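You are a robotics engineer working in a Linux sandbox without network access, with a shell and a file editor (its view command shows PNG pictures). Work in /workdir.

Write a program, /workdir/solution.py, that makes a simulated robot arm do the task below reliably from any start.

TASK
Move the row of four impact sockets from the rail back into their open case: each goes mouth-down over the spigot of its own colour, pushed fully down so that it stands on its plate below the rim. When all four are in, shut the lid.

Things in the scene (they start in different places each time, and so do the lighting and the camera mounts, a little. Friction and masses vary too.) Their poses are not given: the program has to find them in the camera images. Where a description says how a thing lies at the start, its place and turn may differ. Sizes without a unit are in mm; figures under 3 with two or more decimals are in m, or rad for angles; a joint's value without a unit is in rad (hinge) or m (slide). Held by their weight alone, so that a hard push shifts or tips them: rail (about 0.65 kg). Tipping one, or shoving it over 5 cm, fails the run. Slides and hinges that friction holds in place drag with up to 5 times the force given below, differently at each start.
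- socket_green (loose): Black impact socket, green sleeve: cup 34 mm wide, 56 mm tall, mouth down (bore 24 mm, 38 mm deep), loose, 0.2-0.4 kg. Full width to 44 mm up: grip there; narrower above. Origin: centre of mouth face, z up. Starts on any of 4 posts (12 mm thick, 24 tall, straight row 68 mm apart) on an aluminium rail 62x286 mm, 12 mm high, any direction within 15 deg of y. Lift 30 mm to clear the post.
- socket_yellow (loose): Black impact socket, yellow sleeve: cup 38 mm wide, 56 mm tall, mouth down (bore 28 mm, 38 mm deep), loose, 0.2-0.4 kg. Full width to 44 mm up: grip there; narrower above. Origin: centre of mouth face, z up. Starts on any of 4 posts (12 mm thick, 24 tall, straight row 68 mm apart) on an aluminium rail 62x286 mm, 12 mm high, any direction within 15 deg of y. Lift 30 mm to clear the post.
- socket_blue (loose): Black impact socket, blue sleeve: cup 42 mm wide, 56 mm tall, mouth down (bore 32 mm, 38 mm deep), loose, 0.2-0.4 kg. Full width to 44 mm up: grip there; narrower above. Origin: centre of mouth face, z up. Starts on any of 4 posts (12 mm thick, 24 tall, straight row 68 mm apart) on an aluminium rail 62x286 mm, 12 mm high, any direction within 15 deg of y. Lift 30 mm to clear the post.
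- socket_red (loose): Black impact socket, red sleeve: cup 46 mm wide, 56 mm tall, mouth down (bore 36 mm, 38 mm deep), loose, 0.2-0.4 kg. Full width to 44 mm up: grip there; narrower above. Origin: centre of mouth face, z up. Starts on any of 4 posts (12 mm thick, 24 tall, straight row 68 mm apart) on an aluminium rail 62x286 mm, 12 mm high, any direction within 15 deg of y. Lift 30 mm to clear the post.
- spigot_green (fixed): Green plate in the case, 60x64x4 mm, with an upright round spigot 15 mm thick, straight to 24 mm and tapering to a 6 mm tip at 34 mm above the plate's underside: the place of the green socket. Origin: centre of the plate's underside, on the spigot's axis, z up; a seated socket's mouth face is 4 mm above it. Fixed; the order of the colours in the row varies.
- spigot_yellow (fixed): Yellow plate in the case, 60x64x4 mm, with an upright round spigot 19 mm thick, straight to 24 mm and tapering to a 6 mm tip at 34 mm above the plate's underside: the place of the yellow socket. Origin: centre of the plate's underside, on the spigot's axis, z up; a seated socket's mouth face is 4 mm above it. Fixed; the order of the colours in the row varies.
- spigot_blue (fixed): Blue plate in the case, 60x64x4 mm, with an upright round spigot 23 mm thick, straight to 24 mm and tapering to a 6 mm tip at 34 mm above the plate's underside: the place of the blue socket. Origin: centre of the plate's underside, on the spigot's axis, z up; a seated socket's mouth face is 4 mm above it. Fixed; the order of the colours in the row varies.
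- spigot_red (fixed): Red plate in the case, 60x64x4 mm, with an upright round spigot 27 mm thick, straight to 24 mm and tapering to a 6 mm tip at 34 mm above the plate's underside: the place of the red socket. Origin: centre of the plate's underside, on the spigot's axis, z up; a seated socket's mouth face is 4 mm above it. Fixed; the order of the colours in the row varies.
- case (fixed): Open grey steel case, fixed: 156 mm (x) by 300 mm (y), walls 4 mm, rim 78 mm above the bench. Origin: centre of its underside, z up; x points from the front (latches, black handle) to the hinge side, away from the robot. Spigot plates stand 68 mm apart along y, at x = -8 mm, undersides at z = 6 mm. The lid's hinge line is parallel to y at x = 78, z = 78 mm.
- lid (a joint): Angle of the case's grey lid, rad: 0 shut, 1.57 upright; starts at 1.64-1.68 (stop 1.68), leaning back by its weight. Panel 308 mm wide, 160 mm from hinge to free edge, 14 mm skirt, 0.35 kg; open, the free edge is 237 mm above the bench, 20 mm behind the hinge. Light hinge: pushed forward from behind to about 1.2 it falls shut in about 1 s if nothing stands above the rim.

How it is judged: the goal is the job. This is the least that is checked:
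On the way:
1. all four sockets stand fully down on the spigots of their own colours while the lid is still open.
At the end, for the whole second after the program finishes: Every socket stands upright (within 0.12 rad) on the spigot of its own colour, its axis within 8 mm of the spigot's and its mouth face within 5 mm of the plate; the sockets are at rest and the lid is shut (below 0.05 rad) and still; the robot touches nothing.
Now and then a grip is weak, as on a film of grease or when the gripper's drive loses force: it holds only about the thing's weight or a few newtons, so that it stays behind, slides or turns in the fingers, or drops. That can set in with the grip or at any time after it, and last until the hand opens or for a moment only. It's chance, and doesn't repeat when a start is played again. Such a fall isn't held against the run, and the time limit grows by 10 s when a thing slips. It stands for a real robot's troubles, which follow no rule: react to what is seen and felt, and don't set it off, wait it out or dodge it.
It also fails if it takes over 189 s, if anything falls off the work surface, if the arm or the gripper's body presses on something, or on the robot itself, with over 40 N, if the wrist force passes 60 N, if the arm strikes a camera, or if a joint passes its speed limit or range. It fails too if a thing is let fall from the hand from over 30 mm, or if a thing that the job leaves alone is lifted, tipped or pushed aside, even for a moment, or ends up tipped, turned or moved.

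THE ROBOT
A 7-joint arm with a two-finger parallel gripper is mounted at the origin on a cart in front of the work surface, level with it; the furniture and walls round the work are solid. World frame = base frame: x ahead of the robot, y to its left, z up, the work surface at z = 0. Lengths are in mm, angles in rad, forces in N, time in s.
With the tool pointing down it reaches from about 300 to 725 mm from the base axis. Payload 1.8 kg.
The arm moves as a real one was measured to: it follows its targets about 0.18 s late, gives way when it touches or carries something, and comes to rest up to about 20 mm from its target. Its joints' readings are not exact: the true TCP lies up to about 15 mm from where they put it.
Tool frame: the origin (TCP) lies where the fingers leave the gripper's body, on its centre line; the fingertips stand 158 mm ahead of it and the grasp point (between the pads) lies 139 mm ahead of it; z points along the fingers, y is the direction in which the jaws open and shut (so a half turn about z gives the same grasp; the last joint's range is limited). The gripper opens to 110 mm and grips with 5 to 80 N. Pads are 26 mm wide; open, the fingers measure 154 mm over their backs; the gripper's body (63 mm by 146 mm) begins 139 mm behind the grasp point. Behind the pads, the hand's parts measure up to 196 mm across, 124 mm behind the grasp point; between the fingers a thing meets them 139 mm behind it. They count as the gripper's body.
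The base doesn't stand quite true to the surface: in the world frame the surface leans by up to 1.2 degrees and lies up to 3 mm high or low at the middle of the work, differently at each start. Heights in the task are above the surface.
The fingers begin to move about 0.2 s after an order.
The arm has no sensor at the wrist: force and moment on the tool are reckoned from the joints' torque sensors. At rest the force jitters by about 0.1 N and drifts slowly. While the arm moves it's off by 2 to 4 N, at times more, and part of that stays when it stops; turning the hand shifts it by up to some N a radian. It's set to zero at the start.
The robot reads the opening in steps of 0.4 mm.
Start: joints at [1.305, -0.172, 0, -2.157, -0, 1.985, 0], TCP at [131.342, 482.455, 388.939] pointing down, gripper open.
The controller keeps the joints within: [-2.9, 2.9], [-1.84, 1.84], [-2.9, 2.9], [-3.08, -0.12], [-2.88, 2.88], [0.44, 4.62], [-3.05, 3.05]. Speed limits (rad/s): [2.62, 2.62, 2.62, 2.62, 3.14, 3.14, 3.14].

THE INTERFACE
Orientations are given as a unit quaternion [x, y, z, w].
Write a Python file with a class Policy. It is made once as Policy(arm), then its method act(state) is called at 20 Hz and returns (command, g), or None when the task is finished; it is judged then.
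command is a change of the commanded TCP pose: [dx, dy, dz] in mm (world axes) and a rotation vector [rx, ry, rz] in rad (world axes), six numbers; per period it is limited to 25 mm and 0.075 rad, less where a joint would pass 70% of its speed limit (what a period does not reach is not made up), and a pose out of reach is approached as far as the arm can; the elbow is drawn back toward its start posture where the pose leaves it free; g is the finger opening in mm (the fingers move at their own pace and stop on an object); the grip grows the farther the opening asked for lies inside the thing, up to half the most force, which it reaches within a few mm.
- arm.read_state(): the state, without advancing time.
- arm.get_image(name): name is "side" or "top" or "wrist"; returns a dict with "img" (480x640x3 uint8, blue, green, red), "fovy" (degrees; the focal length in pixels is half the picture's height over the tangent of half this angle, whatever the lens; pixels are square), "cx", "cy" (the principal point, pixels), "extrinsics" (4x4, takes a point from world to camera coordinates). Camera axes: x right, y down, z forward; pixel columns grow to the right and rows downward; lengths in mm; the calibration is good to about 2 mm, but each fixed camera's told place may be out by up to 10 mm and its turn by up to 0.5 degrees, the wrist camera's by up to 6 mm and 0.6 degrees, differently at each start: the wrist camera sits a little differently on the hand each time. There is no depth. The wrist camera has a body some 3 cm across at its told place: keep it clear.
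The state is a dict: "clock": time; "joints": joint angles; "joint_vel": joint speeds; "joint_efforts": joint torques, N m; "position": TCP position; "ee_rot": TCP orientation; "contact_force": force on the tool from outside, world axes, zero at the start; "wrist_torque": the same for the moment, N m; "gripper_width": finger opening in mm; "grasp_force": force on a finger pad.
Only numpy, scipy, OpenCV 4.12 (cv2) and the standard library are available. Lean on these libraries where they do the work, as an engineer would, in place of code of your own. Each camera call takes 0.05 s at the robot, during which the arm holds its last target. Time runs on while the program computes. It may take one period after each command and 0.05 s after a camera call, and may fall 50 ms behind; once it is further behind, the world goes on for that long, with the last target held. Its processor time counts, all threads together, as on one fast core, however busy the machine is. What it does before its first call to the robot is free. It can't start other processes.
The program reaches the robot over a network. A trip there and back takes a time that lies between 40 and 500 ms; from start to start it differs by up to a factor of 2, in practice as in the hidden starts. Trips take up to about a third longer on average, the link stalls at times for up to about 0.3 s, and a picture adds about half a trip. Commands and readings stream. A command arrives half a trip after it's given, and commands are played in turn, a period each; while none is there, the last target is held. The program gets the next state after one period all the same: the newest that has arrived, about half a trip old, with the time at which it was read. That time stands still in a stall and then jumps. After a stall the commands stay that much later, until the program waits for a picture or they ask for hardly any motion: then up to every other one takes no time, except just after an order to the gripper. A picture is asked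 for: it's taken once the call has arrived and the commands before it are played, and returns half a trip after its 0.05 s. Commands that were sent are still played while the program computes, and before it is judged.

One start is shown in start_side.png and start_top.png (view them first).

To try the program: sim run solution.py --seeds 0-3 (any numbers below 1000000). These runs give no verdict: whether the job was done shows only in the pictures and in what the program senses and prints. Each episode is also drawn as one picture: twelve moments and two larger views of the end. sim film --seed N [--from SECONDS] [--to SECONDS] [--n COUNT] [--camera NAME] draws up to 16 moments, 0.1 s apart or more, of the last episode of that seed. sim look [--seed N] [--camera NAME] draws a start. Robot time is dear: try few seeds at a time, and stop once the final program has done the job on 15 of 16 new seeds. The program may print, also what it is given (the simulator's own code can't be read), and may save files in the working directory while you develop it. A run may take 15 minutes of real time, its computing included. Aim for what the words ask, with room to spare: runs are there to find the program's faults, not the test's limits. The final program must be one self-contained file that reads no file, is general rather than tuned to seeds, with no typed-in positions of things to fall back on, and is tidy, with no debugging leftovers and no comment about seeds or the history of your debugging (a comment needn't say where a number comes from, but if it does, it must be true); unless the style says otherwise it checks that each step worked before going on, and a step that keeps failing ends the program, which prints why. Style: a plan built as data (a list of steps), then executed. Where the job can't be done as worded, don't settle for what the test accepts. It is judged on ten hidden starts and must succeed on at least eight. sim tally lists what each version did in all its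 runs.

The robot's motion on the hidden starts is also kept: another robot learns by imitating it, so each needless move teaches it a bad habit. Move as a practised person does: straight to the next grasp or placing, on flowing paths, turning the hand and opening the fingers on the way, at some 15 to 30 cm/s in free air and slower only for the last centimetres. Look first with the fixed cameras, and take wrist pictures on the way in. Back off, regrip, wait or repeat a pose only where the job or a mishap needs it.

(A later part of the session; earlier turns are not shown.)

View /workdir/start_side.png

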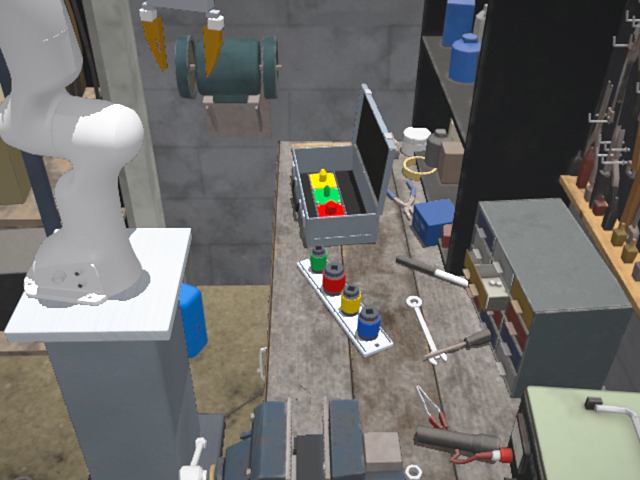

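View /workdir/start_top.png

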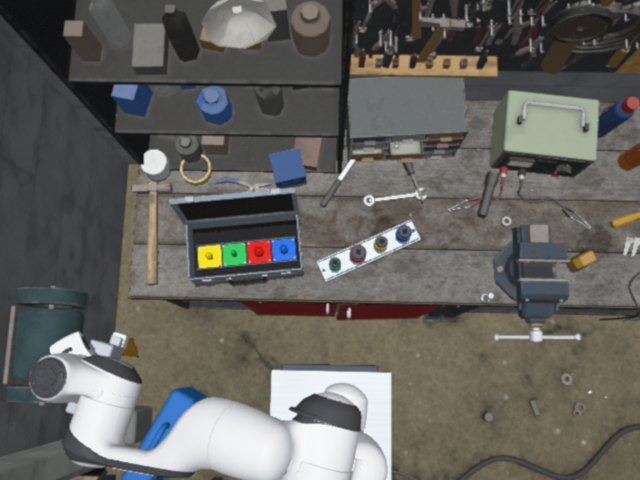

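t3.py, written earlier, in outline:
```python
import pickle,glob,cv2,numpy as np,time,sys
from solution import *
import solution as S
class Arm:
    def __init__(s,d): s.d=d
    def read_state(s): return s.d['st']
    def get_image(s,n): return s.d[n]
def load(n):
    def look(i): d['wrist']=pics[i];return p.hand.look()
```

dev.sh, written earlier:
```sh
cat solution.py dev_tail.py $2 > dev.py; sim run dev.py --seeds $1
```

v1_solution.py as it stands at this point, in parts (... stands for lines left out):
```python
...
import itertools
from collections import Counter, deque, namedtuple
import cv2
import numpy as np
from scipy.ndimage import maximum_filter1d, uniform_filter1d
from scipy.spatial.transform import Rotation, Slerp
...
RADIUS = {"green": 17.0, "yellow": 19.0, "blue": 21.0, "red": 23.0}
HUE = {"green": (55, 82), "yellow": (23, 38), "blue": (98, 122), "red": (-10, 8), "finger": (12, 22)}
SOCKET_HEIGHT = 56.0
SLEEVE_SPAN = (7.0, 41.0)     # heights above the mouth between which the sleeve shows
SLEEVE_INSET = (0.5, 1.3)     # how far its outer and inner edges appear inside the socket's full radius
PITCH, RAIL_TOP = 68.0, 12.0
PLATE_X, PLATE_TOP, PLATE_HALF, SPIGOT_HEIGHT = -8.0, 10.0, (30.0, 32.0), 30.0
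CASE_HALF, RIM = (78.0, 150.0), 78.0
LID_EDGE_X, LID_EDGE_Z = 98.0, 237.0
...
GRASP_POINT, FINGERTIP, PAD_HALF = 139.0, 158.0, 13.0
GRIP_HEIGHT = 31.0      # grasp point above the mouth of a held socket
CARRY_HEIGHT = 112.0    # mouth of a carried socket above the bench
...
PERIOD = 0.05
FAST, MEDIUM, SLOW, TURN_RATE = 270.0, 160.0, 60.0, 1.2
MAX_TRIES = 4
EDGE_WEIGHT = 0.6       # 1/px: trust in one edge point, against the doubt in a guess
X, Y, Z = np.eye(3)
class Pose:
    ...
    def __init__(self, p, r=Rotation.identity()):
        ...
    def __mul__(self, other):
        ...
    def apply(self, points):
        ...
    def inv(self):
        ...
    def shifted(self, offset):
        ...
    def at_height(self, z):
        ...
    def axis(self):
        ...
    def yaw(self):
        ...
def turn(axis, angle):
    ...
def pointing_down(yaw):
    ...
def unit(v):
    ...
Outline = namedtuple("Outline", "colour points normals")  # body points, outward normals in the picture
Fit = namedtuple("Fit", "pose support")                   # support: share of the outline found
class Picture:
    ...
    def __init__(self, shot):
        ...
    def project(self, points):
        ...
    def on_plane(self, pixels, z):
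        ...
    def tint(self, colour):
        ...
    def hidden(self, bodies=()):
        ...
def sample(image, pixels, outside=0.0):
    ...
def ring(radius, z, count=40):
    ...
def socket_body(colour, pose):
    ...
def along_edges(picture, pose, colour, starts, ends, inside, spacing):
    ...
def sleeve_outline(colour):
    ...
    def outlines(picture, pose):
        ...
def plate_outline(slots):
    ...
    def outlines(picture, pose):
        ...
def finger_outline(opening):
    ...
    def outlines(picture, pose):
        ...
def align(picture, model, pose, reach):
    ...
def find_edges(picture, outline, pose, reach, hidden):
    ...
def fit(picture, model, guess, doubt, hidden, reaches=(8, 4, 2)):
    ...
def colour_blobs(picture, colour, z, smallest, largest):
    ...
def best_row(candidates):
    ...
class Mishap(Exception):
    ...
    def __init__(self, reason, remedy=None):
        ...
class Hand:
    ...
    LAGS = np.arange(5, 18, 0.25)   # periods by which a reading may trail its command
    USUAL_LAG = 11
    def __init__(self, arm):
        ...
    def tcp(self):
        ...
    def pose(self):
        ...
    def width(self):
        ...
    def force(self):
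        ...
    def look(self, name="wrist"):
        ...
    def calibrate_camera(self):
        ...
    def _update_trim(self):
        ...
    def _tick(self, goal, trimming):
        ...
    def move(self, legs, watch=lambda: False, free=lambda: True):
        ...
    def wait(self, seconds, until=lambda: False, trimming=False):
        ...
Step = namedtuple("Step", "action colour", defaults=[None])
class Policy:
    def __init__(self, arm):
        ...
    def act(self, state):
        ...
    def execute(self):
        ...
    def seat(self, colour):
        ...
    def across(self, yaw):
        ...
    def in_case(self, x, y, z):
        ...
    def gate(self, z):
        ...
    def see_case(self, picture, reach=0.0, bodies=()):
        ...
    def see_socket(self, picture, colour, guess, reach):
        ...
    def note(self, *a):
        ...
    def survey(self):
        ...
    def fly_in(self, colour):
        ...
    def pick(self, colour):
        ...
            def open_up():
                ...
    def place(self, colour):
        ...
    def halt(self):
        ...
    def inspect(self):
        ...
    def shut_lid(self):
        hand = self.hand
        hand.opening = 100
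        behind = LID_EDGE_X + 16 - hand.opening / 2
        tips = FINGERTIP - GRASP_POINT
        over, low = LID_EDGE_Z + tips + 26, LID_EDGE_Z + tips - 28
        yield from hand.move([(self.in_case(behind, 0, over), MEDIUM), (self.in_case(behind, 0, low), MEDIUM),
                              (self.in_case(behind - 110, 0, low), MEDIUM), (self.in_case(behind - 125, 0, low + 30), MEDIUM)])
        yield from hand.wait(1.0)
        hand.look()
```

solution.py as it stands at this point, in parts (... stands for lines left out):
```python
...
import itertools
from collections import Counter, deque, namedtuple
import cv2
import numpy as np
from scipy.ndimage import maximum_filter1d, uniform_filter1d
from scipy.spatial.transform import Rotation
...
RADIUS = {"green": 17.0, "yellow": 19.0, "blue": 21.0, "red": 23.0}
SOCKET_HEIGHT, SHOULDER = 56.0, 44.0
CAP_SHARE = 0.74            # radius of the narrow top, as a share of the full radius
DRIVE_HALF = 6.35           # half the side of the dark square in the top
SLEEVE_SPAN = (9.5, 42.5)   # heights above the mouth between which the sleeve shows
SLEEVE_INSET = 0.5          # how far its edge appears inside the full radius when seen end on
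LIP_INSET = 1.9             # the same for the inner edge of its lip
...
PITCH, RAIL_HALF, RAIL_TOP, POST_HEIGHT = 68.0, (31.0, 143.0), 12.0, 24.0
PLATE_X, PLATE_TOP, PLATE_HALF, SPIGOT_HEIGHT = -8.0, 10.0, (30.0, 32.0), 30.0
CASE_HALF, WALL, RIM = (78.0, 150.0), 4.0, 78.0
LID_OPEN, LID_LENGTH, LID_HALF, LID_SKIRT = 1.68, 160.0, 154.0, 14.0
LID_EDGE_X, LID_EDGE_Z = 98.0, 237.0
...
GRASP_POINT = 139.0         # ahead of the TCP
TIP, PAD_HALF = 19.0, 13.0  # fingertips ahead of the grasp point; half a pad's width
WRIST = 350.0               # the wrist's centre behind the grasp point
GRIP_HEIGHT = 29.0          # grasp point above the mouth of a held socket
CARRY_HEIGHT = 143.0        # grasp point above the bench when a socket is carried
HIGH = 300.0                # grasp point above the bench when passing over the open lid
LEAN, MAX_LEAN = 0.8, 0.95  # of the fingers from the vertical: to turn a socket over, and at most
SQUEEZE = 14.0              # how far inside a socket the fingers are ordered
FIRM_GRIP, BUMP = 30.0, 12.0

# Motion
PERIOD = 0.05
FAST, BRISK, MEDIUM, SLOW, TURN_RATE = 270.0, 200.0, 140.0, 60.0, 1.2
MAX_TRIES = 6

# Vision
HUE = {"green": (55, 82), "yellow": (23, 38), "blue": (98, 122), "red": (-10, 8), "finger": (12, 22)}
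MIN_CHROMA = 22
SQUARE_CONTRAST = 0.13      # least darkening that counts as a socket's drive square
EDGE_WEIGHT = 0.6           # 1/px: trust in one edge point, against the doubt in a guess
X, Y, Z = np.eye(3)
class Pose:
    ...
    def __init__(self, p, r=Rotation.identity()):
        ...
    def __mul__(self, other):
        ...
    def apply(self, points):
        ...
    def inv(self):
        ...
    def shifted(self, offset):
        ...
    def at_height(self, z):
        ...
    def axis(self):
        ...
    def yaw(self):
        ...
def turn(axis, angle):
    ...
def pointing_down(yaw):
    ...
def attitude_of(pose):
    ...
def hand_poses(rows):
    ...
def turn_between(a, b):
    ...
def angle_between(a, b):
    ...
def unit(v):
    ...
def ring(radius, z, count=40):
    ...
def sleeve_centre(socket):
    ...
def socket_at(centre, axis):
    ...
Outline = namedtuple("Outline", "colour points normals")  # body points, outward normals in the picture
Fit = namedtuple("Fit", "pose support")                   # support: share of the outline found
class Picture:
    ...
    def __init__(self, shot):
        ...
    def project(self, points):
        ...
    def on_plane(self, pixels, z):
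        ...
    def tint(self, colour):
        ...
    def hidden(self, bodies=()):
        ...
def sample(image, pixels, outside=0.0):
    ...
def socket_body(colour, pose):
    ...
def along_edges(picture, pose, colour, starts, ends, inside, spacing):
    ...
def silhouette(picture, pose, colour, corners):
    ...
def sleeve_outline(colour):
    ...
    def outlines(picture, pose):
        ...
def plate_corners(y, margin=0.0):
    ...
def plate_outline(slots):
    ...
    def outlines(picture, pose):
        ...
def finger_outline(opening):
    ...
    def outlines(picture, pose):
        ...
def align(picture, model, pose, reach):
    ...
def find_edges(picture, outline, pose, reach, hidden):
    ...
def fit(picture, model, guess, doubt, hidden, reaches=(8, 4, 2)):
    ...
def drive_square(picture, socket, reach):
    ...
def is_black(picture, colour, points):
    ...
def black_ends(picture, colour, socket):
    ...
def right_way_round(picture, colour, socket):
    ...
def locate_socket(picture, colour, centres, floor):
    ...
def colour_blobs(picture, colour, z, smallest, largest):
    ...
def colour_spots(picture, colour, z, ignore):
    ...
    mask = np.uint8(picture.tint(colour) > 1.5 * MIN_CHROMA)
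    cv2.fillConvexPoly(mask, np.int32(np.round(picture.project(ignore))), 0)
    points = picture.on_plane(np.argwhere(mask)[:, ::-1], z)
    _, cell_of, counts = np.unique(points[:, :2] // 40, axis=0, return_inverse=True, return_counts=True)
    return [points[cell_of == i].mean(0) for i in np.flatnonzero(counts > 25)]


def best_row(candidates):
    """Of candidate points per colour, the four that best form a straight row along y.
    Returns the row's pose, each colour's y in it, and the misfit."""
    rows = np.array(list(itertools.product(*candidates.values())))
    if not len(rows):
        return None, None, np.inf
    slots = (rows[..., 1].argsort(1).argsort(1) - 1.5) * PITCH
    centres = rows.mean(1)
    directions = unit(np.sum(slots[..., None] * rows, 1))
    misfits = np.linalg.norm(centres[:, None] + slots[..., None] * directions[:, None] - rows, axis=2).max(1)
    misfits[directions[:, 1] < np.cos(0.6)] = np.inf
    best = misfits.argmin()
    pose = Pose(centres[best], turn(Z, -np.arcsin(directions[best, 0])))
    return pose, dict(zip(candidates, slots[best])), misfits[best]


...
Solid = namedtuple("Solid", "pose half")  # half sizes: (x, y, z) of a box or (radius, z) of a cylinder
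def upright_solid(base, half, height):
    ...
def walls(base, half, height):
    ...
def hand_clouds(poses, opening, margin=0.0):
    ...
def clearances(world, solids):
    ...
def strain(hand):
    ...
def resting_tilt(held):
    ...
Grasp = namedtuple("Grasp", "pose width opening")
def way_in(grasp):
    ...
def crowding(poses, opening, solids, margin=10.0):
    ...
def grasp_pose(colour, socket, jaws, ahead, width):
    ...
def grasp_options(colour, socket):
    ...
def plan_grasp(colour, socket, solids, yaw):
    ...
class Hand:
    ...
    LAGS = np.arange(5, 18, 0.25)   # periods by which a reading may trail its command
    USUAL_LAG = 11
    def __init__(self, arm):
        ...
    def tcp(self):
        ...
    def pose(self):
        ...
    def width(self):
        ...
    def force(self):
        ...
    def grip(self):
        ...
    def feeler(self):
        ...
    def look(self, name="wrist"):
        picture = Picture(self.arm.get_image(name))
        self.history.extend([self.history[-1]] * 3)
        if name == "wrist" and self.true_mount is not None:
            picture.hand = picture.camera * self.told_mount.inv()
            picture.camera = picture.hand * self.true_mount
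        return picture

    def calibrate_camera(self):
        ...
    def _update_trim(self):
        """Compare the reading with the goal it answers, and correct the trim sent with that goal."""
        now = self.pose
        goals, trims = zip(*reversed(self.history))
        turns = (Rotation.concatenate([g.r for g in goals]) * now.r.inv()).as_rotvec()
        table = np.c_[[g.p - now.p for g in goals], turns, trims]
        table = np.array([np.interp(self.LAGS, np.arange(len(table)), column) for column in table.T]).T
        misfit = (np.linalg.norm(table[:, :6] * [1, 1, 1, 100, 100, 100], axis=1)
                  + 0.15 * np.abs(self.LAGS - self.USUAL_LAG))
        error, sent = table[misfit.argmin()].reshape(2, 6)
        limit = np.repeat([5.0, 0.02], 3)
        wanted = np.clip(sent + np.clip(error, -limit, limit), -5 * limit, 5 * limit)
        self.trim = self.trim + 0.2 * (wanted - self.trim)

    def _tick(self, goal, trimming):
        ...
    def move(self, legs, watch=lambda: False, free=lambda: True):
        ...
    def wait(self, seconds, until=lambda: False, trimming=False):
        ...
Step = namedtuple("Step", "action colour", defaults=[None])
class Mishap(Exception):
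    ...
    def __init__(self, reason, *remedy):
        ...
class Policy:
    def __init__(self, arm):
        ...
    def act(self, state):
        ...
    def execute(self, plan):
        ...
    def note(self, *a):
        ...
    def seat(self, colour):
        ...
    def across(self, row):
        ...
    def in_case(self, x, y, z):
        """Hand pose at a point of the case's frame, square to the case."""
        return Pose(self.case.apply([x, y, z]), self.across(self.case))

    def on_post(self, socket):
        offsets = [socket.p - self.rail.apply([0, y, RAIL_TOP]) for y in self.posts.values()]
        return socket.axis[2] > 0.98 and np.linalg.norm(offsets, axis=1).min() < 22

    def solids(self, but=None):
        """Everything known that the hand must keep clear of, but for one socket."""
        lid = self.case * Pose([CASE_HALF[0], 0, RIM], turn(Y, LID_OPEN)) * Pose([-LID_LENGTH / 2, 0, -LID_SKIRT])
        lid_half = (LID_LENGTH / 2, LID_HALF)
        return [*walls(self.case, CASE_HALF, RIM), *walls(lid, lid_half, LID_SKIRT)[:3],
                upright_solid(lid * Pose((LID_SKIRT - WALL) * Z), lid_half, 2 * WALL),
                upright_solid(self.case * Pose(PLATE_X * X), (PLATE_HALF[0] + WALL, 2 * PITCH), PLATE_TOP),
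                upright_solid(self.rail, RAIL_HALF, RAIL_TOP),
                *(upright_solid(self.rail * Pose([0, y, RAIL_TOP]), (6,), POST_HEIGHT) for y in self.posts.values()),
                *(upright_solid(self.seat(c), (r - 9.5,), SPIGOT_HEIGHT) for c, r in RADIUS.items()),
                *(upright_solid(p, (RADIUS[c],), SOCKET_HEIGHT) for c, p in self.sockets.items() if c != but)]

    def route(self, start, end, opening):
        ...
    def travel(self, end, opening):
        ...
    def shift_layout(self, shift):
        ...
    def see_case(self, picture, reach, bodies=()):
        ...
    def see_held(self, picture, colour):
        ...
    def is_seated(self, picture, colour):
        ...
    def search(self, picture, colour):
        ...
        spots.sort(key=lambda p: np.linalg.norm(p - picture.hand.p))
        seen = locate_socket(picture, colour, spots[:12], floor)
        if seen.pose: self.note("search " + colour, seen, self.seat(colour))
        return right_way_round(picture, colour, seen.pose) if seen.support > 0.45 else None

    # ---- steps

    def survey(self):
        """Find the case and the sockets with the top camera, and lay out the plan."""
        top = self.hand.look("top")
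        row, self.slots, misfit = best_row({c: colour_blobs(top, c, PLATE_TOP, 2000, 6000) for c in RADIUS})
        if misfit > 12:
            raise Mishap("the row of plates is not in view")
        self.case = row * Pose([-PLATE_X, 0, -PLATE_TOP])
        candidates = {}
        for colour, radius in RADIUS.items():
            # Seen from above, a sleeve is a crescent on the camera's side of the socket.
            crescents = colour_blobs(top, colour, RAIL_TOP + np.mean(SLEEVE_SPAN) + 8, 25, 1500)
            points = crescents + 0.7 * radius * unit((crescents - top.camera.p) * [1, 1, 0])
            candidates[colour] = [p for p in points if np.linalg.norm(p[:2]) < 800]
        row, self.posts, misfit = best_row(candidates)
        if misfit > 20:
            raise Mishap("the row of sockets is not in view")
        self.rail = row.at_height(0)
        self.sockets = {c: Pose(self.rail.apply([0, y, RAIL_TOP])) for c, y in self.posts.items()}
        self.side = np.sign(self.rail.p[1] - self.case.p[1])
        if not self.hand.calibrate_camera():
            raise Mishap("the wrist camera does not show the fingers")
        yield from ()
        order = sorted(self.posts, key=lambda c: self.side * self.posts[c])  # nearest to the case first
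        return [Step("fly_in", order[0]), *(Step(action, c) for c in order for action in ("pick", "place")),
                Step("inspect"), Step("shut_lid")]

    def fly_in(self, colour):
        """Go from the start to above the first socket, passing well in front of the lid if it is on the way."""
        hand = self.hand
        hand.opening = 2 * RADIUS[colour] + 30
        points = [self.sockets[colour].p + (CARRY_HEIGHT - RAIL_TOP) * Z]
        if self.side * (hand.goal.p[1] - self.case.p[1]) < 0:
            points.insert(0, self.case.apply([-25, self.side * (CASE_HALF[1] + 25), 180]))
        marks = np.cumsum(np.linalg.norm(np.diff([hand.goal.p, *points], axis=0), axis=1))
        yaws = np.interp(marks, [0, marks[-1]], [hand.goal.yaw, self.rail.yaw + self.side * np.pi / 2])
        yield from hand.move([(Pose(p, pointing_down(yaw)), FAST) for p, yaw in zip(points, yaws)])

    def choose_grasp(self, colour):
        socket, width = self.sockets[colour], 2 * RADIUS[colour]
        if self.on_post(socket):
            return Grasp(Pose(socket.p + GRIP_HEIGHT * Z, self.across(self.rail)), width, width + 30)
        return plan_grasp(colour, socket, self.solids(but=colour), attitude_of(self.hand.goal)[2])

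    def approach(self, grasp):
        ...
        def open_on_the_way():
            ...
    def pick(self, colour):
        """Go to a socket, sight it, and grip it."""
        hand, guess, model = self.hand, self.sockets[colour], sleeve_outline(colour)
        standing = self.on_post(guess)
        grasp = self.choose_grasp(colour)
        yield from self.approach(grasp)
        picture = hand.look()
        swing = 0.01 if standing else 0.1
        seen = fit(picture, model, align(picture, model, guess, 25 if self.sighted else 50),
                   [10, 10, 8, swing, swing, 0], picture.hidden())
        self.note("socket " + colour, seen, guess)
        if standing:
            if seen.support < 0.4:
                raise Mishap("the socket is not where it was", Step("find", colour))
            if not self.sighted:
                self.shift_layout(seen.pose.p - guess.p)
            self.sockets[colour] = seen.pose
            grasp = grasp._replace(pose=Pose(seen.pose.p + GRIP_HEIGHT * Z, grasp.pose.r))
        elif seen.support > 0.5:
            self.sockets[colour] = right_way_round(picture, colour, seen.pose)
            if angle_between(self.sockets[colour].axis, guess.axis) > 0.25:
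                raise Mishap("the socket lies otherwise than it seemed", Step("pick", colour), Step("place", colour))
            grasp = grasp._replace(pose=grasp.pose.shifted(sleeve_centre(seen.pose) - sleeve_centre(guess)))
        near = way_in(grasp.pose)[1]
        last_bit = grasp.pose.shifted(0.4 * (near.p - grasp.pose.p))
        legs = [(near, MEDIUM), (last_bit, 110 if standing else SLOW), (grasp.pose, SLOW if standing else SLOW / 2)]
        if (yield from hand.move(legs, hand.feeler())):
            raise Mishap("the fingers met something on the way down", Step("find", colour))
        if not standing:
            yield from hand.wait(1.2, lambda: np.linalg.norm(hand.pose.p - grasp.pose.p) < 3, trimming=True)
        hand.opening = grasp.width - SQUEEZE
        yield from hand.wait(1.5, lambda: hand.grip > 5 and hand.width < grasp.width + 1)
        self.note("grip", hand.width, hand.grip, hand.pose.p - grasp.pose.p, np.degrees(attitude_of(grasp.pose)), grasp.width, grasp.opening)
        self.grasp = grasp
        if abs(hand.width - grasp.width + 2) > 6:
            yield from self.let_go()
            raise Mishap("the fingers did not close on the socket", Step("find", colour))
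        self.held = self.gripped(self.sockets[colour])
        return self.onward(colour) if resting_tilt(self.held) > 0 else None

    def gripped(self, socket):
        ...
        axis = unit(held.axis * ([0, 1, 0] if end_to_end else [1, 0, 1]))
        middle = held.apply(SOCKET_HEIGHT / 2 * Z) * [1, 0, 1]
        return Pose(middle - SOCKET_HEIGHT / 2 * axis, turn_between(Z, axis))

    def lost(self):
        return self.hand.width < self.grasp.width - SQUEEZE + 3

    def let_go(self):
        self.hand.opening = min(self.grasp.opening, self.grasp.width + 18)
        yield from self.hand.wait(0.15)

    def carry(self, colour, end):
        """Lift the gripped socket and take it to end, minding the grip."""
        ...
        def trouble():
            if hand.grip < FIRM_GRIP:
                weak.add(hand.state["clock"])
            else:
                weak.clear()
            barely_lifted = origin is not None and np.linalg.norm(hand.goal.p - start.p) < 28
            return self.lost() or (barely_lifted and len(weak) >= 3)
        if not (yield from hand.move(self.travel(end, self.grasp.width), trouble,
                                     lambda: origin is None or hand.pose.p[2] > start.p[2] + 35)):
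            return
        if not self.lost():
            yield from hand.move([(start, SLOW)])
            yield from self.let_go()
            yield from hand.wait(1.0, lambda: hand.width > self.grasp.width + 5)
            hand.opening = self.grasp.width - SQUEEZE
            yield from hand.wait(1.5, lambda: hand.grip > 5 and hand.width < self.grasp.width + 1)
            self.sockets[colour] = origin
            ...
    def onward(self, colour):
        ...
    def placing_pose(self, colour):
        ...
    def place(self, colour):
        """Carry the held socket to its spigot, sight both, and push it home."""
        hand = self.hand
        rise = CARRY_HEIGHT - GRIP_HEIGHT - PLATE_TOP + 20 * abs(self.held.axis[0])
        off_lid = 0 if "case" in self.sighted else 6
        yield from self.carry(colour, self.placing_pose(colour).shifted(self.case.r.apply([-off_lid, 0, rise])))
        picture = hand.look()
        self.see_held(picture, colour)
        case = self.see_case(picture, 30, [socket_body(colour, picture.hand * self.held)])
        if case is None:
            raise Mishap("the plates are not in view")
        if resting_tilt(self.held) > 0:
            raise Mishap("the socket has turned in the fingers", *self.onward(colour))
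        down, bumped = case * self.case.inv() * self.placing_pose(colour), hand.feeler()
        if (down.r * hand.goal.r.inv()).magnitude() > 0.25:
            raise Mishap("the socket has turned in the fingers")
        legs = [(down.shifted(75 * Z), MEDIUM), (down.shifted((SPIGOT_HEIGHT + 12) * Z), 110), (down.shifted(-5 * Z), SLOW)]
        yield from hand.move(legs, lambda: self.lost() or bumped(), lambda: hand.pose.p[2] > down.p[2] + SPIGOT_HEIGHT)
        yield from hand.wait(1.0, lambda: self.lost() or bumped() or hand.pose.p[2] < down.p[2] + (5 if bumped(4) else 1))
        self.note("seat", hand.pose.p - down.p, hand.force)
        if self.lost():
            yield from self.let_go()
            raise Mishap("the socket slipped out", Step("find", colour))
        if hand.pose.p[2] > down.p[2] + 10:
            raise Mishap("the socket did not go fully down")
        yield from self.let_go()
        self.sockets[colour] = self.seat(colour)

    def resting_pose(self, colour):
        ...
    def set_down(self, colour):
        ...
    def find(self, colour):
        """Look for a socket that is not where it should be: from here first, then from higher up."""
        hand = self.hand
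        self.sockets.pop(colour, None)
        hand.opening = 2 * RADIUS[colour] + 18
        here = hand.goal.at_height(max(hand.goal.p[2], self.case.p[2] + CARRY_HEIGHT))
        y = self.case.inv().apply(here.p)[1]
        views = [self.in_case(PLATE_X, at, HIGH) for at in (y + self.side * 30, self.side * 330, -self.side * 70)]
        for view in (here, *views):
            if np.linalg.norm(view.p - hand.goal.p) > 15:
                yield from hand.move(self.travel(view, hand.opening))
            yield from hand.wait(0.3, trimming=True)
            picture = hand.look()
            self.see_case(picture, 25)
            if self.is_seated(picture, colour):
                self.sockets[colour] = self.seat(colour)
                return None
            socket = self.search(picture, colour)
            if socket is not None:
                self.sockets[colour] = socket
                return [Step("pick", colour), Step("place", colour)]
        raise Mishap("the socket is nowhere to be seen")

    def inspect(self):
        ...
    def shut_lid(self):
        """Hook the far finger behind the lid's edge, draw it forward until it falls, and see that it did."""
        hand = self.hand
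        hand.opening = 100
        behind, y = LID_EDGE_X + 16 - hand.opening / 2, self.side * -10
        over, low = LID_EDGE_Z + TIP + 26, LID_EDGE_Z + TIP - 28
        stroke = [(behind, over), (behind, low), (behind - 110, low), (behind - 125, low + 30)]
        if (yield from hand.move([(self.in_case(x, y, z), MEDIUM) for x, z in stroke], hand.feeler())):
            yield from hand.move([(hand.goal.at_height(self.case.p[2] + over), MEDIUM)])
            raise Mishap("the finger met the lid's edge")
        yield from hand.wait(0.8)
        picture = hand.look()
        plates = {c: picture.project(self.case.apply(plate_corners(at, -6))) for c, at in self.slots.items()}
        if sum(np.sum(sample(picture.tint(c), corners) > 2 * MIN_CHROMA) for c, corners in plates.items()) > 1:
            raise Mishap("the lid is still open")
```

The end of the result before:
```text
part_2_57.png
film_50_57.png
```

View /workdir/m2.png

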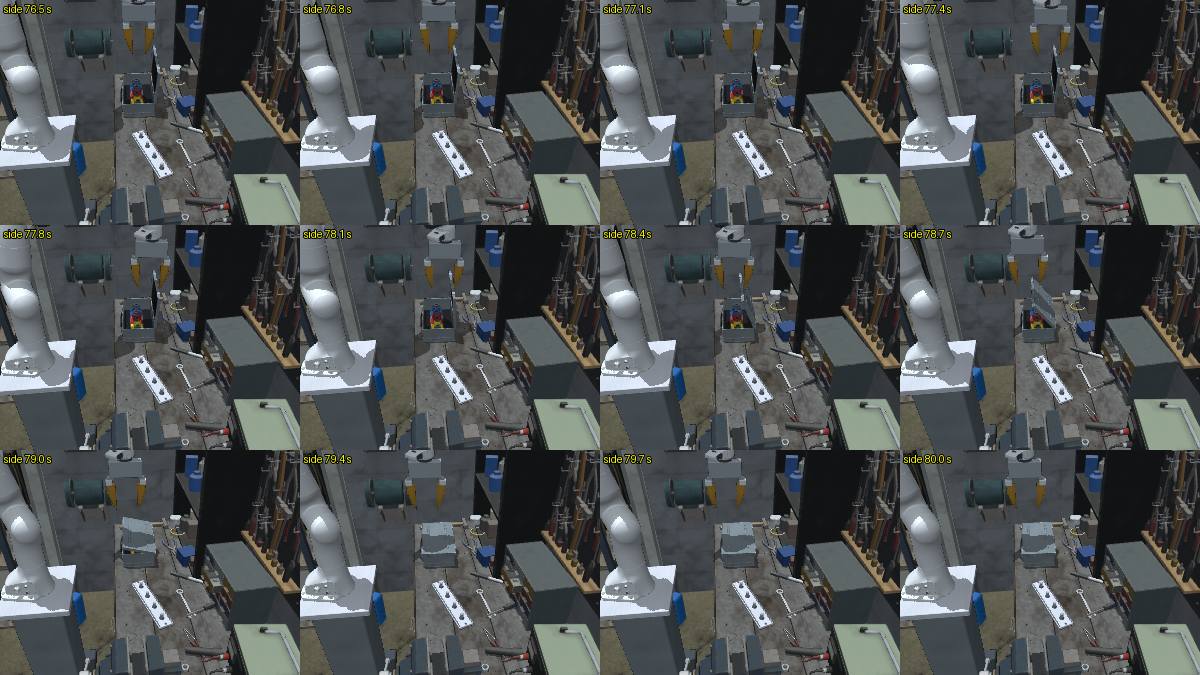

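```bash
cd /workdir; cat > t8.py <<'E'
from t3 import *
import os
E_=[];M=[]
for f in sorted(glob.glob('d/r_*.pkl'),key=os.path.getmtime)[-20:]:
    log,pics=pickle.load(open(f,'rb'))
    G=np.array([st['position']+Rotation.from_quat(st['ee_rot']).apply([0,0,139]) for st,*_ in log]);P=np.array([l[1] for l in log]);W=np.array([l[3] for l in log])
    for i in np.flatnonzero((W[1:]>W[:-1]+25)&(W[:-1]<35)):
        if P[i,2]<45 and G[i,2]<52 and abs(Rotation.from_quat(log[i][2]).apply(Z)[2])>.99 and G[i-30:i,2].max()>85:
            j=i
            while G[j,2]<P[i,2]+5+30: j-=1
            E_.append(G[j,:2]-P[i,:2])
    if P[-1,2]>240 and W[-1]==100:
        p,look,pics=load(f[-8:-4]);pic=look(-2);p.sockets={};p.see_case(pic,45)
        M.append([(drive_square(pic,p.seat(c),7),max(np.percentile(sample(pic.tint(k),pic.project(p.seat(c).apply(ring(7,56,16)))),76) for k in RADIUS)) for c in RADIUS])
E_=np.array(E_);print(len(E_),E_.mean(0),E_.std(0),np.sort(np.linalg.norm(E_,axis=1))[-6:]);M=np.array(M);print(M.shape,np.sort(M[...,0].ravel())[:6],np.sort(M[...,1].ravel())[-6:])
E
python3 t8.py
```

```text
46 [-2.43  0.22] [2.54 1.63] [6.52 6.73 6.86 6.98 7.28 7.92]
(13, 4, 2) [0.01 0.21 0.27 0.29 0.29 0.31] [  0.     0.     0.     0.     0.   159.79]
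```

```bash
cd /workdir; cat > t9.py <<'E'
from t3 import *
import os
np.set_printoptions(precision=1)
for f in sorted(glob.glob('d/r_*.pkl'),key=os.path.getmtime)[-int(sys.argv[1]):]:
    log,pics=pickle.load(open(f,'rb'))
    G=np.array([st['position']+Rotation.from_quat(st['ee_rot']).apply([0,0,139]) for st,*_ in log]);P=np.array([l[1] for l in log]);W=np.array([l[3] for l in log]);T=np.array([l[4] for l in log])
    for i in np.flatnonzero((W[1:]>W[:-1]+25)&(W[:-1]<35)):
        if P[i,2]<45 and G[i,2]<52 and abs(Rotation.from_quat(log[i][2]).apply(Z)[2])>.99 and G[i-30:i,2].max()>85:
            js=[]
            for h in (98,85,65,45,30,15):
                j=i
                while j>i-80 and G[j,2]<P[i,2]+5+h: j-=1
                js.append(j)
            print(f[-8:-4],'%5.1f'%log[i][0]['clock'],P[i,:2].round(0),'x',G[js,0]-P[i,0],'y',G[js,1]-P[i,1],'tx',T[[js[0]-14,js[0]-8,js[0],js[2]],0])
E
python3 t9.py 16
```

```text
3897  35.8 [521. 156.] x [-3.2 -5.  -5.  -7.4 -6.8 -4. ] y [-4.9 -4.6 -4.6 -2.3 -1.7 -0.4] tx [-0.2 -1.1 -1.2  2.3]
3897  44.0 [521. 156.] x [-4.5 -5.9 -7.3 -6.7 -5.1 -3.9] y [-4.9 -4.4 -2.5 -1.6 -0.8  0.4] tx [-0.4 -2.1 -0.8  1.2]
3409  42.6 [456. 288.] x [-0.8 -1.8 -1.8 -1.9 -1.3 -0.9] y [ 0.4 -2.4 -3.1 -2.  -0.2 -0.2] tx [-0.8  2.4  3.4  4.5]
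3409  54.7 [471.  85.] x [-7.9 -9.7 -7.5 -6.  -3.3 -2.6] y [-3.9 -3.7 -1.6  2.4  2.6  0.5] tx [-7.  -3.5 -2.6  1.6]
3409  65.2 [461. 219.] x [-6.8 -7.1 -4.  -2.1 -0.8 -0.6] y [-2.1 -2.8 -1.7 -0.6  0.6  0.2] tx [-4.1 -2.3  0.6  3.9]
3402   9.8 [455. 120.] x [-17.6 -14.8  -9.7  -3.7  -1.2  -0.4] y [-5.1 -6.9 -5.2 -0.6  2.6  2.5] tx [-2.9  0.4  1.2  5.1]
3402  19.4 [442. 325.] x [-11.7  -3.7  -2.4  -2.   -1.2  -0.2] y [-43.9  -3.3  -2.7  -2.   -0.6  -0.2] tx [-4.  -1.9  1.5  3.6]
3402  29.9 [446. 256.] x [-5.4 -4.3 -3.7 -2.5 -1.1 -0.5] y [ 1.6 -4.9 -4.6 -3.3 -1.1 -0.5] tx [-5.4 -2.5  1.1  5.1]
5010  40.0 [489.  65.] x [ -6.2 -10.2  -9.9  -8.3  -7.   -4. ] y [-1.5 -7.1 -9.  -6.3 -3.7 -1.4] tx [-5.8 -6.2 -4.3 -1.2]
5010  50.1 [488. 134.] x [-8.5 -6.3 -6.3 -7.1 -5.6 -1.8] y [ 0.4 -1.9 -2.9 -0.9  1.7  0.5] tx [-5.6 -2.4 -0.7  2.2]
5010  60.8 [487. 204.] x [-10.1  -4.3  -1.8  -2.4  -1.6  -0.1] y [-3.1 -2.9 -2.3 -1.   1.6  1.1] tx [-0.8  1.7  3.8  5.4]
3147  13.6 [470. 247.] x [-18.8 -16.1 -10.6  -7.3  -4.   -1.6] y [-7.2 -8.6 -7.8 -4.6 -0.9  0.1] tx [-2.2 -0.7  0.3  3.6]
3147  24.6 [477. 313.] x [-4.  -2.4 -2.5 -2.8 -2.2 -1.2] y [-4.5 -6.1 -6.9 -4.6 -1.9 -1.1] tx [-2.   0.9  2.   3.5]
3147  42.9 [526.   6.] x [-4.1 -5.3 -5.9 -6.1 -6.1 -6.6] y [-1.8 -2.7 -3.1 -3.  -2.1 -0.3] tx [-3.2 -1.9 -0.7  1.5]
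3147  64.3 [463. 179.] x [-10.1  -3.3  -1.9  -3.   -2.8  -0.8] y [-6.1 -6.7 -6.5 -3.  -0.6  0.8] tx [-7.8 -5.3 -3.7 -2.1]
5749  25.4 [463. 148.] x [-0.9 -3.6 -1.4  0.3  0.8  0.2] y [-4.9 -7.7 -7.  -4.7 -3.2 -0.6] tx [2.1 1.5 2.8 4.8]
7235   9.1 [ 464. -121.] x [-5.4 -9.2 -6.  -2.6 -1.  -0.2] y [ 7.3  4.4  2.  -0.9 -1.3  0.2] tx [-1.6 -1.7  2.1  5.4]
0530   8.9 [451.  -7.] x [45.  -9.  -8.3 -7.2 -4.9 -2.8] y [123.8   4.2   1.4   1.    1.5   1. ] tx [5.2 4.4 3.9 1.3]
0530  18.0 [ 439. -147.] x [ -3.9  -8.9 -10.1  -8.4  -6.5  -4.3] y [6.5 4.4 1.9 1.2 1.7 1. ] tx [-7.  -5.2 -3.1 -0.7]
0530  37.6 [548. 283.] x [ 1.9 -0.1  1.  -0.3 -1.2  0.5] y [-1.  -1.   0.3  0.4  0.4  1.7] tx [6.  5.5 3.4 4.7]
0530  63.1 [ 434. -213.] x [-7.2 -5.9 -3.8 -2.8 -1.1  0.1] y [8.8 8.4 4.7 3.6 2.8 0.8] tx [-5.3 -3.  -0.8  2.4]
8037  42.6 [476. 314.] x [ 1.6 -1.7 -3.  -2.8 -0.5  0.3] y [-6.  -5.7 -3.7 -2.5 -1.2 -1. ] tx [-0.5  2.9  2.7  5.6]
8037  53.7 [469. 382.] x [-0.6 -1.9 -1.3 -1.4 -0.8  0.2] y [-2.  -3.7 -3.2 -2.  -1.1 -0.7] tx [0.9 3.8 4.  4.9]
8037  67.3 [489. 177.] x [-8.3 -9.3 -7.4 -5.1 -3.9 -1.7] y [ 1.  -2.  -2.5 -0.8  1.   0.1] tx [-5.4 -2.5 -1.   2.1]
1026  11.9 [ 440. -259.] x [-4.9 -8.8 -6.5 -2.8  0.3  0.4] y [11.7  9.8  3.2  0.7  0.1  0.4] tx [-1.1  2.   3.4  6.8]
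1026  22.0 [ 458. -120.] x [14.3 -7.2 -8.7 -8.6 -5.8 -4. ] y [288.1   6.    3.3   1.8  -0.    0.8] tx [3.  3.  3.  0.7]
3303  43.7 [ 464. -163.] x [-12.   -5.1  -2.8  -2.8  -1.9  -0.2] y [9.2 9.9 7.9 4.1 1.5 0.4] tx [-2.8 -0.8  2.   4. ]
3303  55.6 [ 464. -232.] x [-6.3 -5.2 -2.9 -1.1  0.   0.4] y [10.3  8.3  5.3  4.   2.4  0.3] tx [-1.   1.5  3.7  6.5]
3303  66.9 [ 463. -302.] x [ 0.7 -3.8 -3.8 -1.7  0.3  0.2] y [10.1  9.9  7.4  5.1  3.3  1.2] tx [2.5 5.1 3.4 7.2]
0911   9.3 [ 437. -271.] x [-4.2 -7.9 -6.1 -2.   1.3  0.9] y [10.2  9.3  4.1  0.5 -0.3 -0.1] tx [1.6 3.9 3.6 7.6]
0911  46.9 [510. 156.] x [-2.1 -2.1 -2.4 -2.6 -2.6 -1. ] y [-1.  -1.1 -1.2 -1.  -0.8 -0.3] tx [3.  1.9 3.2 3.7]
2260  10.0 [452. 201.] x [-13.1 -11.7  -5.7  -2.1   0.3   0.4] y [-5.1 -8.1 -7.7 -4.3 -1.1  0.6] tx [-3.1  0.2  2.4  5.3]
9486  14.0 [464. 210.] x [-2.4 -5.5 -4.5 -2.8 -1.5 -0.2] y [-8.6 -6.1 -2.8 -0.8 -0.2 -0.4] tx [-0.9  1.1  0.7  4.5]
9486  33.1 [ 412. -161.] x [-5.9 -6.5 -6.8 -6.6 -6.6 -5.4] y [4.6 5.6 5.2 4.  3.1 2. ] tx [-4.6 -3.2 -0.2  1.2]
9486  62.4 [468. 285.] x [-11.5  -3.6  -4.6  -1.6   0.9   0.5] y [-51.4  -8.7  -5.5  -1.8  -0.6  -0.7] tx [ 5.3  8.4 11.2 16.3]
```

```bash
cd /workdir; python3 - <<'E'
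s=open('solution.py').read()
def rep(a,b):
    global s
    assert s.count(a)==1,(a,s.count(a)); s=s.replace(a,b)
def between(a,b,new):
    global s
    i=s.index(a);j=s.index(b,i);s=s[:i]+new+s[j:]
rep("self.history.extend([self.history[-1]] * 3)","self.history.extend([self.history[-1]] * 6)  # the goal is held while the picture is fetched")
between("        error, sent = table[misfit","    def _tick",'''        match = misfit.argmin()
        error, sent = table[match].reshape(2, 6)
        limit = np.repeat([5.0, 0.02], 3)
        change = np.clip(sent + np.clip(error, -limit, limit), -5 * limit, 5 * limit) - self.trim
        velocity = -np.gradient(table[:, :3], self.LAGS * PERIOD, axis=0)[match]
        if velocity[2] > 10 or np.linalg.norm(velocity[:2]) > 70:
            change[:2] = 0  # friction pulls other ways than in a descent, which is where the aim matters
        self.trim = self.trim + 0.25 * change

''')
rep("270.0, 200.0, 140.0, 60.0, 1.2","270.0, 200.0, 160.0, 60.0, 1.2")
between("    def solids(self","                upright_solid(self.case * Pose(PLATE_X",'''    def lid_solids(self):
        tray = self.case * Pose([CASE_HALF[0], 0, RIM], turn(Y, LID_OPEN)) * Pose([-LID_LENGTH / 2, 0, -LID_SKIRT])
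        half = (LID_LENGTH / 2, LID_HALF)
        return [*walls(tray, half, LID_SKIRT)[:3], upright_solid(tray * Pose((LID_SKIRT - WALL) * Z), half, 2 * WALL)]

    def solids(self, but=None):
        """Everything known that the hand must keep clear of, but for one socket."""
        return [*walls(self.case, CASE_HALF, RIM), *self.lid_solids(),
''')
rep('''            return Grasp(Pose(socket.p + GRIP_HEIGHT * Z, self.across(self.rail)), width, width + 30)
''','''            options = [Pose(socket.p + GRIP_HEIGHT * Z, turn(Z, yaw) * self.across(self.rail)) for yaw in (0, -0.3, 0.3)]
            room = clearances(hand_clouds(options, width + 30), self.lid_solids())
            return Grasp(options[np.argmax(np.minimum(room, 20))], width, width + 30)
''')
between("    def survey(self):","    def fly_in(",'''    def survey(self):
        """Find the case and the sockets with the top camera, and lay out the plan."""
        top = self.hand.look("top")
        plates, self.slots, plate_misfit = best_row({c: colour_blobs(top, c, PLATE_TOP, 2000, 6000) for c in RADIUS})
        sockets, self.posts, socket_misfit = best_row({c: socket_candidates(top, c) for c in RADIUS})
        checks = {"the row of plates": plate_misfit < 12, "the row of sockets": socket_misfit < 20,
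                  "the fingers": self.hand.calibrate_camera()}
        if not all(checks.values()):
            yield from self.hand.wait(0.3)
            raise Mishap("could not make out " + " or ".join(thing for thing, ok in checks.items() if not ok))
        self.case, self.rail = plates * Pose([-PLATE_X, 0, -PLATE_TOP]), sockets.at_height(0)
        self.sockets = {c: Pose(self.rail.apply([0, y, RAIL_TOP])) for c, y in self.posts.items()}
        self.side = np.sign(self.rail.p[1] - self.case.p[1])
        order = sorted(self.posts, key=lambda c: self.side * self.posts[c])  # nearest to the case first
        return [Step("fly_in", order[0]), *(Step(action, c) for c in order for action in ("pick", "place")),
                Step("inspect"), Step("shut_lid")]

''')
rep("def best_row(",'''def socket_candidates(picture, colour):
    """Places within reach where the top camera may show a standing socket of this colour.
    From above, a sleeve is a crescent on the camera's side of the socket."""
    crescents = colour_blobs(picture, colour, RAIL_TOP + SLEEVE_SPAN[1] - 8, 25, 1500)
    points = crescents + 0.7 * RADIUS[colour] * unit((crescents - picture.camera.p) * [1, 1, 0])
    return points[np.linalg.norm(points[:, :2], axis=1) < 800]


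def best_row(''')
rep('''        if case is None:
            raise Mishap("the plates are not in view")
''','''        if case is None and "case" not in self.sighted:
            raise Mishap("the plates are not in view")
''')
rep("down, bumped = case * self.case.inv()","down, bumped = (case or self.case) * self.case.inv()")
rep("        hand.opening = 2 * RADIUS[colour] + 18\n        here","        here")
rep("yield from hand.wait(0.8)","yield from hand.wait(1.0)")
rep('''        hand.opening = grasp.width - SQUEEZE
        yield from hand.wait(1.5, lambda: hand.grip > 5 and hand.width < grasp.width + 1)
''','''        self.grasp = grasp
        yield from self.close()
''')
rep('''        self.grasp = grasp
        if abs(''','''        if abs(''')
rep('''            hand.opening = self.grasp.width - SQUEEZE
            yield from hand.wait(1.5, lambda: hand.grip > 5 and hand.width < self.grasp.width + 1)
''','''            yield from self.close()
''')
rep("    def let_go(self):",'''    def close(self):
        hand, width = self.hand, self.grasp.width
        hand.opening = width - SQUEEZE
        yield from hand.wait(1.5, lambda: self.lost() or (hand.grip > 5 and hand.width < width + 1))

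    def let_go(self):''')
open('solution.py','w').write(s)
E
sh dev.sh 60-63 > o.txt; grep -E "^seed|peaks| s, |Done|Giving|grip|seat \[|Error" o.txt | cut -c1-120; python3 t9.py 4
```

```text
seed 60: ran (45.39 s)
  peaks (forces smoothed over 0.04 s; joint_speed as a share of its limit): {'wrist_N': 7.43, 'joint_speed': 0.31}
      5.3 #2 grip 36.7 9.6 [ 1.4 -0.   1.4] [  0.   -0.  113.3] 38.0 68.0
      9.7 #3 seat [0.2 0.1 0.6] [ 0.2  3.1 -1.7]
     14.3 #4 grip 43.5 42.6 [ 1.  -0.   1.5] [  0.   -0.  113.3] 46.0 76.0
     19.1 #5 seat [-0.1  1.7  3.5] [-3.   4.6  6. ]
     24.9 #6 grip 38.9 39.9 [0.9 0.6 3.7] [  0.   -0.  113.3] 42.0 72.0
     29.2 #7 seat [-0.9  0.8  1.7] [0.3 3.1 1.6]
     33.9 #8 grip 29.9 40.0 [1.3 0.3 3.3] [  0.   -0.  113.3] 34.0 64.0
     38.7 #9 seat [-0.7  1.2  1.7] [-1.2  3.3  4.4]
    Done after 43.7 s: all sockets seated, lid shut.
seed 61: ran (46.61 s)
  peaks (forces smoothed over 0.04 s; joint_speed as a share of its limit): {'wrist_N': 6.58, 'joint_speed': 0.31}
      5.2 #2 grip 31.4 39.9 [1.9 0.3 2.3] [  0.   -0.  114.3] 34.0 64.0
      9.7 #3 seat [ 0.6 -0.3  2.2] [-3.8  1.5  3.8]
     14.5 #4 grip 36.7 6.3 [1.7 0.5 1.3] [  0.   -0.  114.3] 38.0 68.0
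     19.5 #5 seat [-0.4  1.   3.8] [-5.2  3.8 10.5]
     24.6 #6 grip 39.3 39.9 [1.8 0.6 2.1] [  0.   -0.  114.3] 42.0 72.0
     29.8 #7 seat [-1.2  0.6  1.7] [-1.9  0.1 -5.2]
     35.0 #8 grip 44.6 5.6 [-0.9 -0.8  4.2] [  0.   -0.  114.3] 46.0 76.0
     39.9 #9 seat [-1.1  0.4  1.3] [-5.1  2.1  3.5]
    Done after 44.9 s: all sockets seated, lid shut.
seed 62: ran (46.05 s)
  peaks (forces smoothed over 0.04 s; joint_speed as a share of its limit): {'wrist_N': 6.85, 'joint_speed': 0.28}
      5.4 #2 grip 35.2 42.3 [1.1 0.6 2.4] [-0.  -0.  89.2] 38.0 68.0
     10.1 #3 seat [ 1.9 -0.9  4.5] [ 0.1 -2.7  3.8]
     14.9 #4 grip 42.0 40.0 [ 1.2 -0.7  3. ] [-0.  -0.  89.2] 46.0 76.0
     19.1 #5 seat [-0.2  0.3  0.4] [ 0.9 -1.  -3.8]
     24.2 #6 grip 29.5 40.0 [-3.1 -2.6  6.2] [-0.  -0.  89.2] 34.0 64.0
     29.1 #7 seat [0.3 0.3 3.6] [-3.  -0.2 13.4]
     34.3 #8 grip 38.2 40.0 [ 2.4 -1.3  1.1] [-0.  -0.  89.2] 42.0 72.0
     39.2 #9 seat [ 0.4 -0.2  2. ] [-1.3  1.6 11.5]
    Done after 44.3 s: all sockets seated, lid shut.
seed 63: ran (44.46 s)
  peaks (forces smoothed over 0.04 s; joint_speed as a share of its limit): {'wrist_N': 7.84, 'joint_speed': 0.25}
      4.9 #2 grip 31.4 40.0 [ 1.3 -1.7  1.9] [-0.  -0.  81.3] 34.0 64.0
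      9.2 #3 seat [-0.4  0.9  2.2] [-2.7  0.4  6.1]
     13.8 #4 grip 35.2 40.0 [1.7 0.8 3.8] [-0.  -0.  81.3] 38.0 68.0
     18.0 #5 seat [-1.1 -1.3  2. ] [-1.9  3.4  9.9]
     22.3 #6 grip 39.3 40.9 [ 0.4 -0.3  2.8] [-0.  -0.  81.3] 42.0 72.0
     27.0 #7 seat [-0.7  0.3  2.2] [-1.4 -0.3  6. ]
     32.5 #8 grip 42.7 40.0 [-1.2 -1.6  3.4] [-0.  -0.  81.3] 46.0 76.0
     37.8 #9 seat [ 0.4 -1.   1.4] [-0.   0.6 -0.4]
    Done after 42.8 s: all sockets seated, lid shut.
seed 60 drawn, picture: /workdir/pics/film_54_60.png
seed 61 drawn, picture: /workdir/pics/film_54_61.png
seed 62 drawn, picture: /workdir/pics/film_54_62.png
seed 63 drawn, picture: /workdir/pics/film_54_63.png
7410   9.6 [ 468. -266.] x [-4.1 -7.7 -7.2 -3.4  2.5  2.1] y [13.  10.6  4.5  1.4  0.4 -0.7] tx [5.1 5.6 4.5 8.6]
7410  19.4 [ 469. -335.] x [ 3.5 -0.7 -3.2 -2.6  0.8  0.9] y [5.4 5.5 3.2 0.  0.2 1.4] tx [5.3 5.9 3.9 6.7]
7410  39.9 [ 465. -198.] x [ 1.7 -3.4 -3.9 -2.3  0.1 -0. ] y [ 6.5  3.4 -0.1 -0.6  1.2  0.7] tx [5.1 4.3 3.6 7. ]
3955   9.2 [ 448. -272.] x [ 6.   1.  -1.7 -2.3 -0.2  0.2] y [3.2 2.6 0.7 0.3 1.9 0.8] tx [9.4 7.1 3.6 5.4]
3955  17.9 [ 450. -133.] x [-1.7 -2.5 -1.8 -1.3 -1.  -0.7] y [ 5.4  5.2  3.5  0.6 -1.  -1.2] tx [4.1 2.9 2.5 3.5]
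3955  27.0 [ 449. -202.] x [-0.5 -3.6 -3.4 -1.9 -0.7  0. ] y [ 4.4  1.3 -1.2 -1.8 -0.1  0.1] tx [3.1 3.1 3.3 5.9]
3955  37.7 [451. -67.] x [-1.2 -2.3 -4.2 -4.7 -2.5  0.4] y [ 4.   3.8  1.5 -1.4 -2.4 -1.2] tx [4.  2.6 2.5 4.7]
5746   9.6 [ 501. -265.] x [ 1.1 -3.5 -7.6 -4.9  2.2  2.6] y [9.4 7.8 4.2 0.3 0.2 0.2] tx [5.3 5.5 4.1 8. ]
5746  19.0 [ 507. -333.] x [ 3.1 -0.5 -2.5 -3.1 -0.3  0.4] y [3.6 4.1 2.3 1.1 1.  1.1] tx [4.9 5.2 3.6 5.7]
5746  29.2 [ 488. -127.] x [-1.9 -4.2 -2.2 -0.9  0.2 -0.1] y [-0.9  3.3  1.8 -0.3 -0.6  0.7] tx [5.4 4.9 4.4 6.5]
5746  38.6 [ 495. -195.] x [ 1.5 -2.1 -3.  -2.5 -0.1  0.4] y [ 4.8  4.8  1.6 -0.9  0.3  1.2] tx [4.6 4.8 3.7 6.2]
4412  10.0 [ 441. -239.] x [-1.5 -3.  -3.3 -1.4  2.4  3.4] y [14.2 12.9  6.6  2.   2.9  0.3] tx [ 9.9  9.2  8.2 10.8]
4412  19.1 [455. -34.] x [-2.3 -1.5 -3.7 -5.9 -5.3 -2.1] y [-5.2 -0.6  2.4  2.9  1.8  0.3] tx [3.6 3.6 3.3 4.8]
4412  39.1 [ 450. -104.] x [ 0.  -1.  -3.6 -4.4 -2.4  0.8] y [ 4.2  2.3 -1.7 -3.1 -0.9  0.2] tx [3.7 3.6 3.1 5.3]
```

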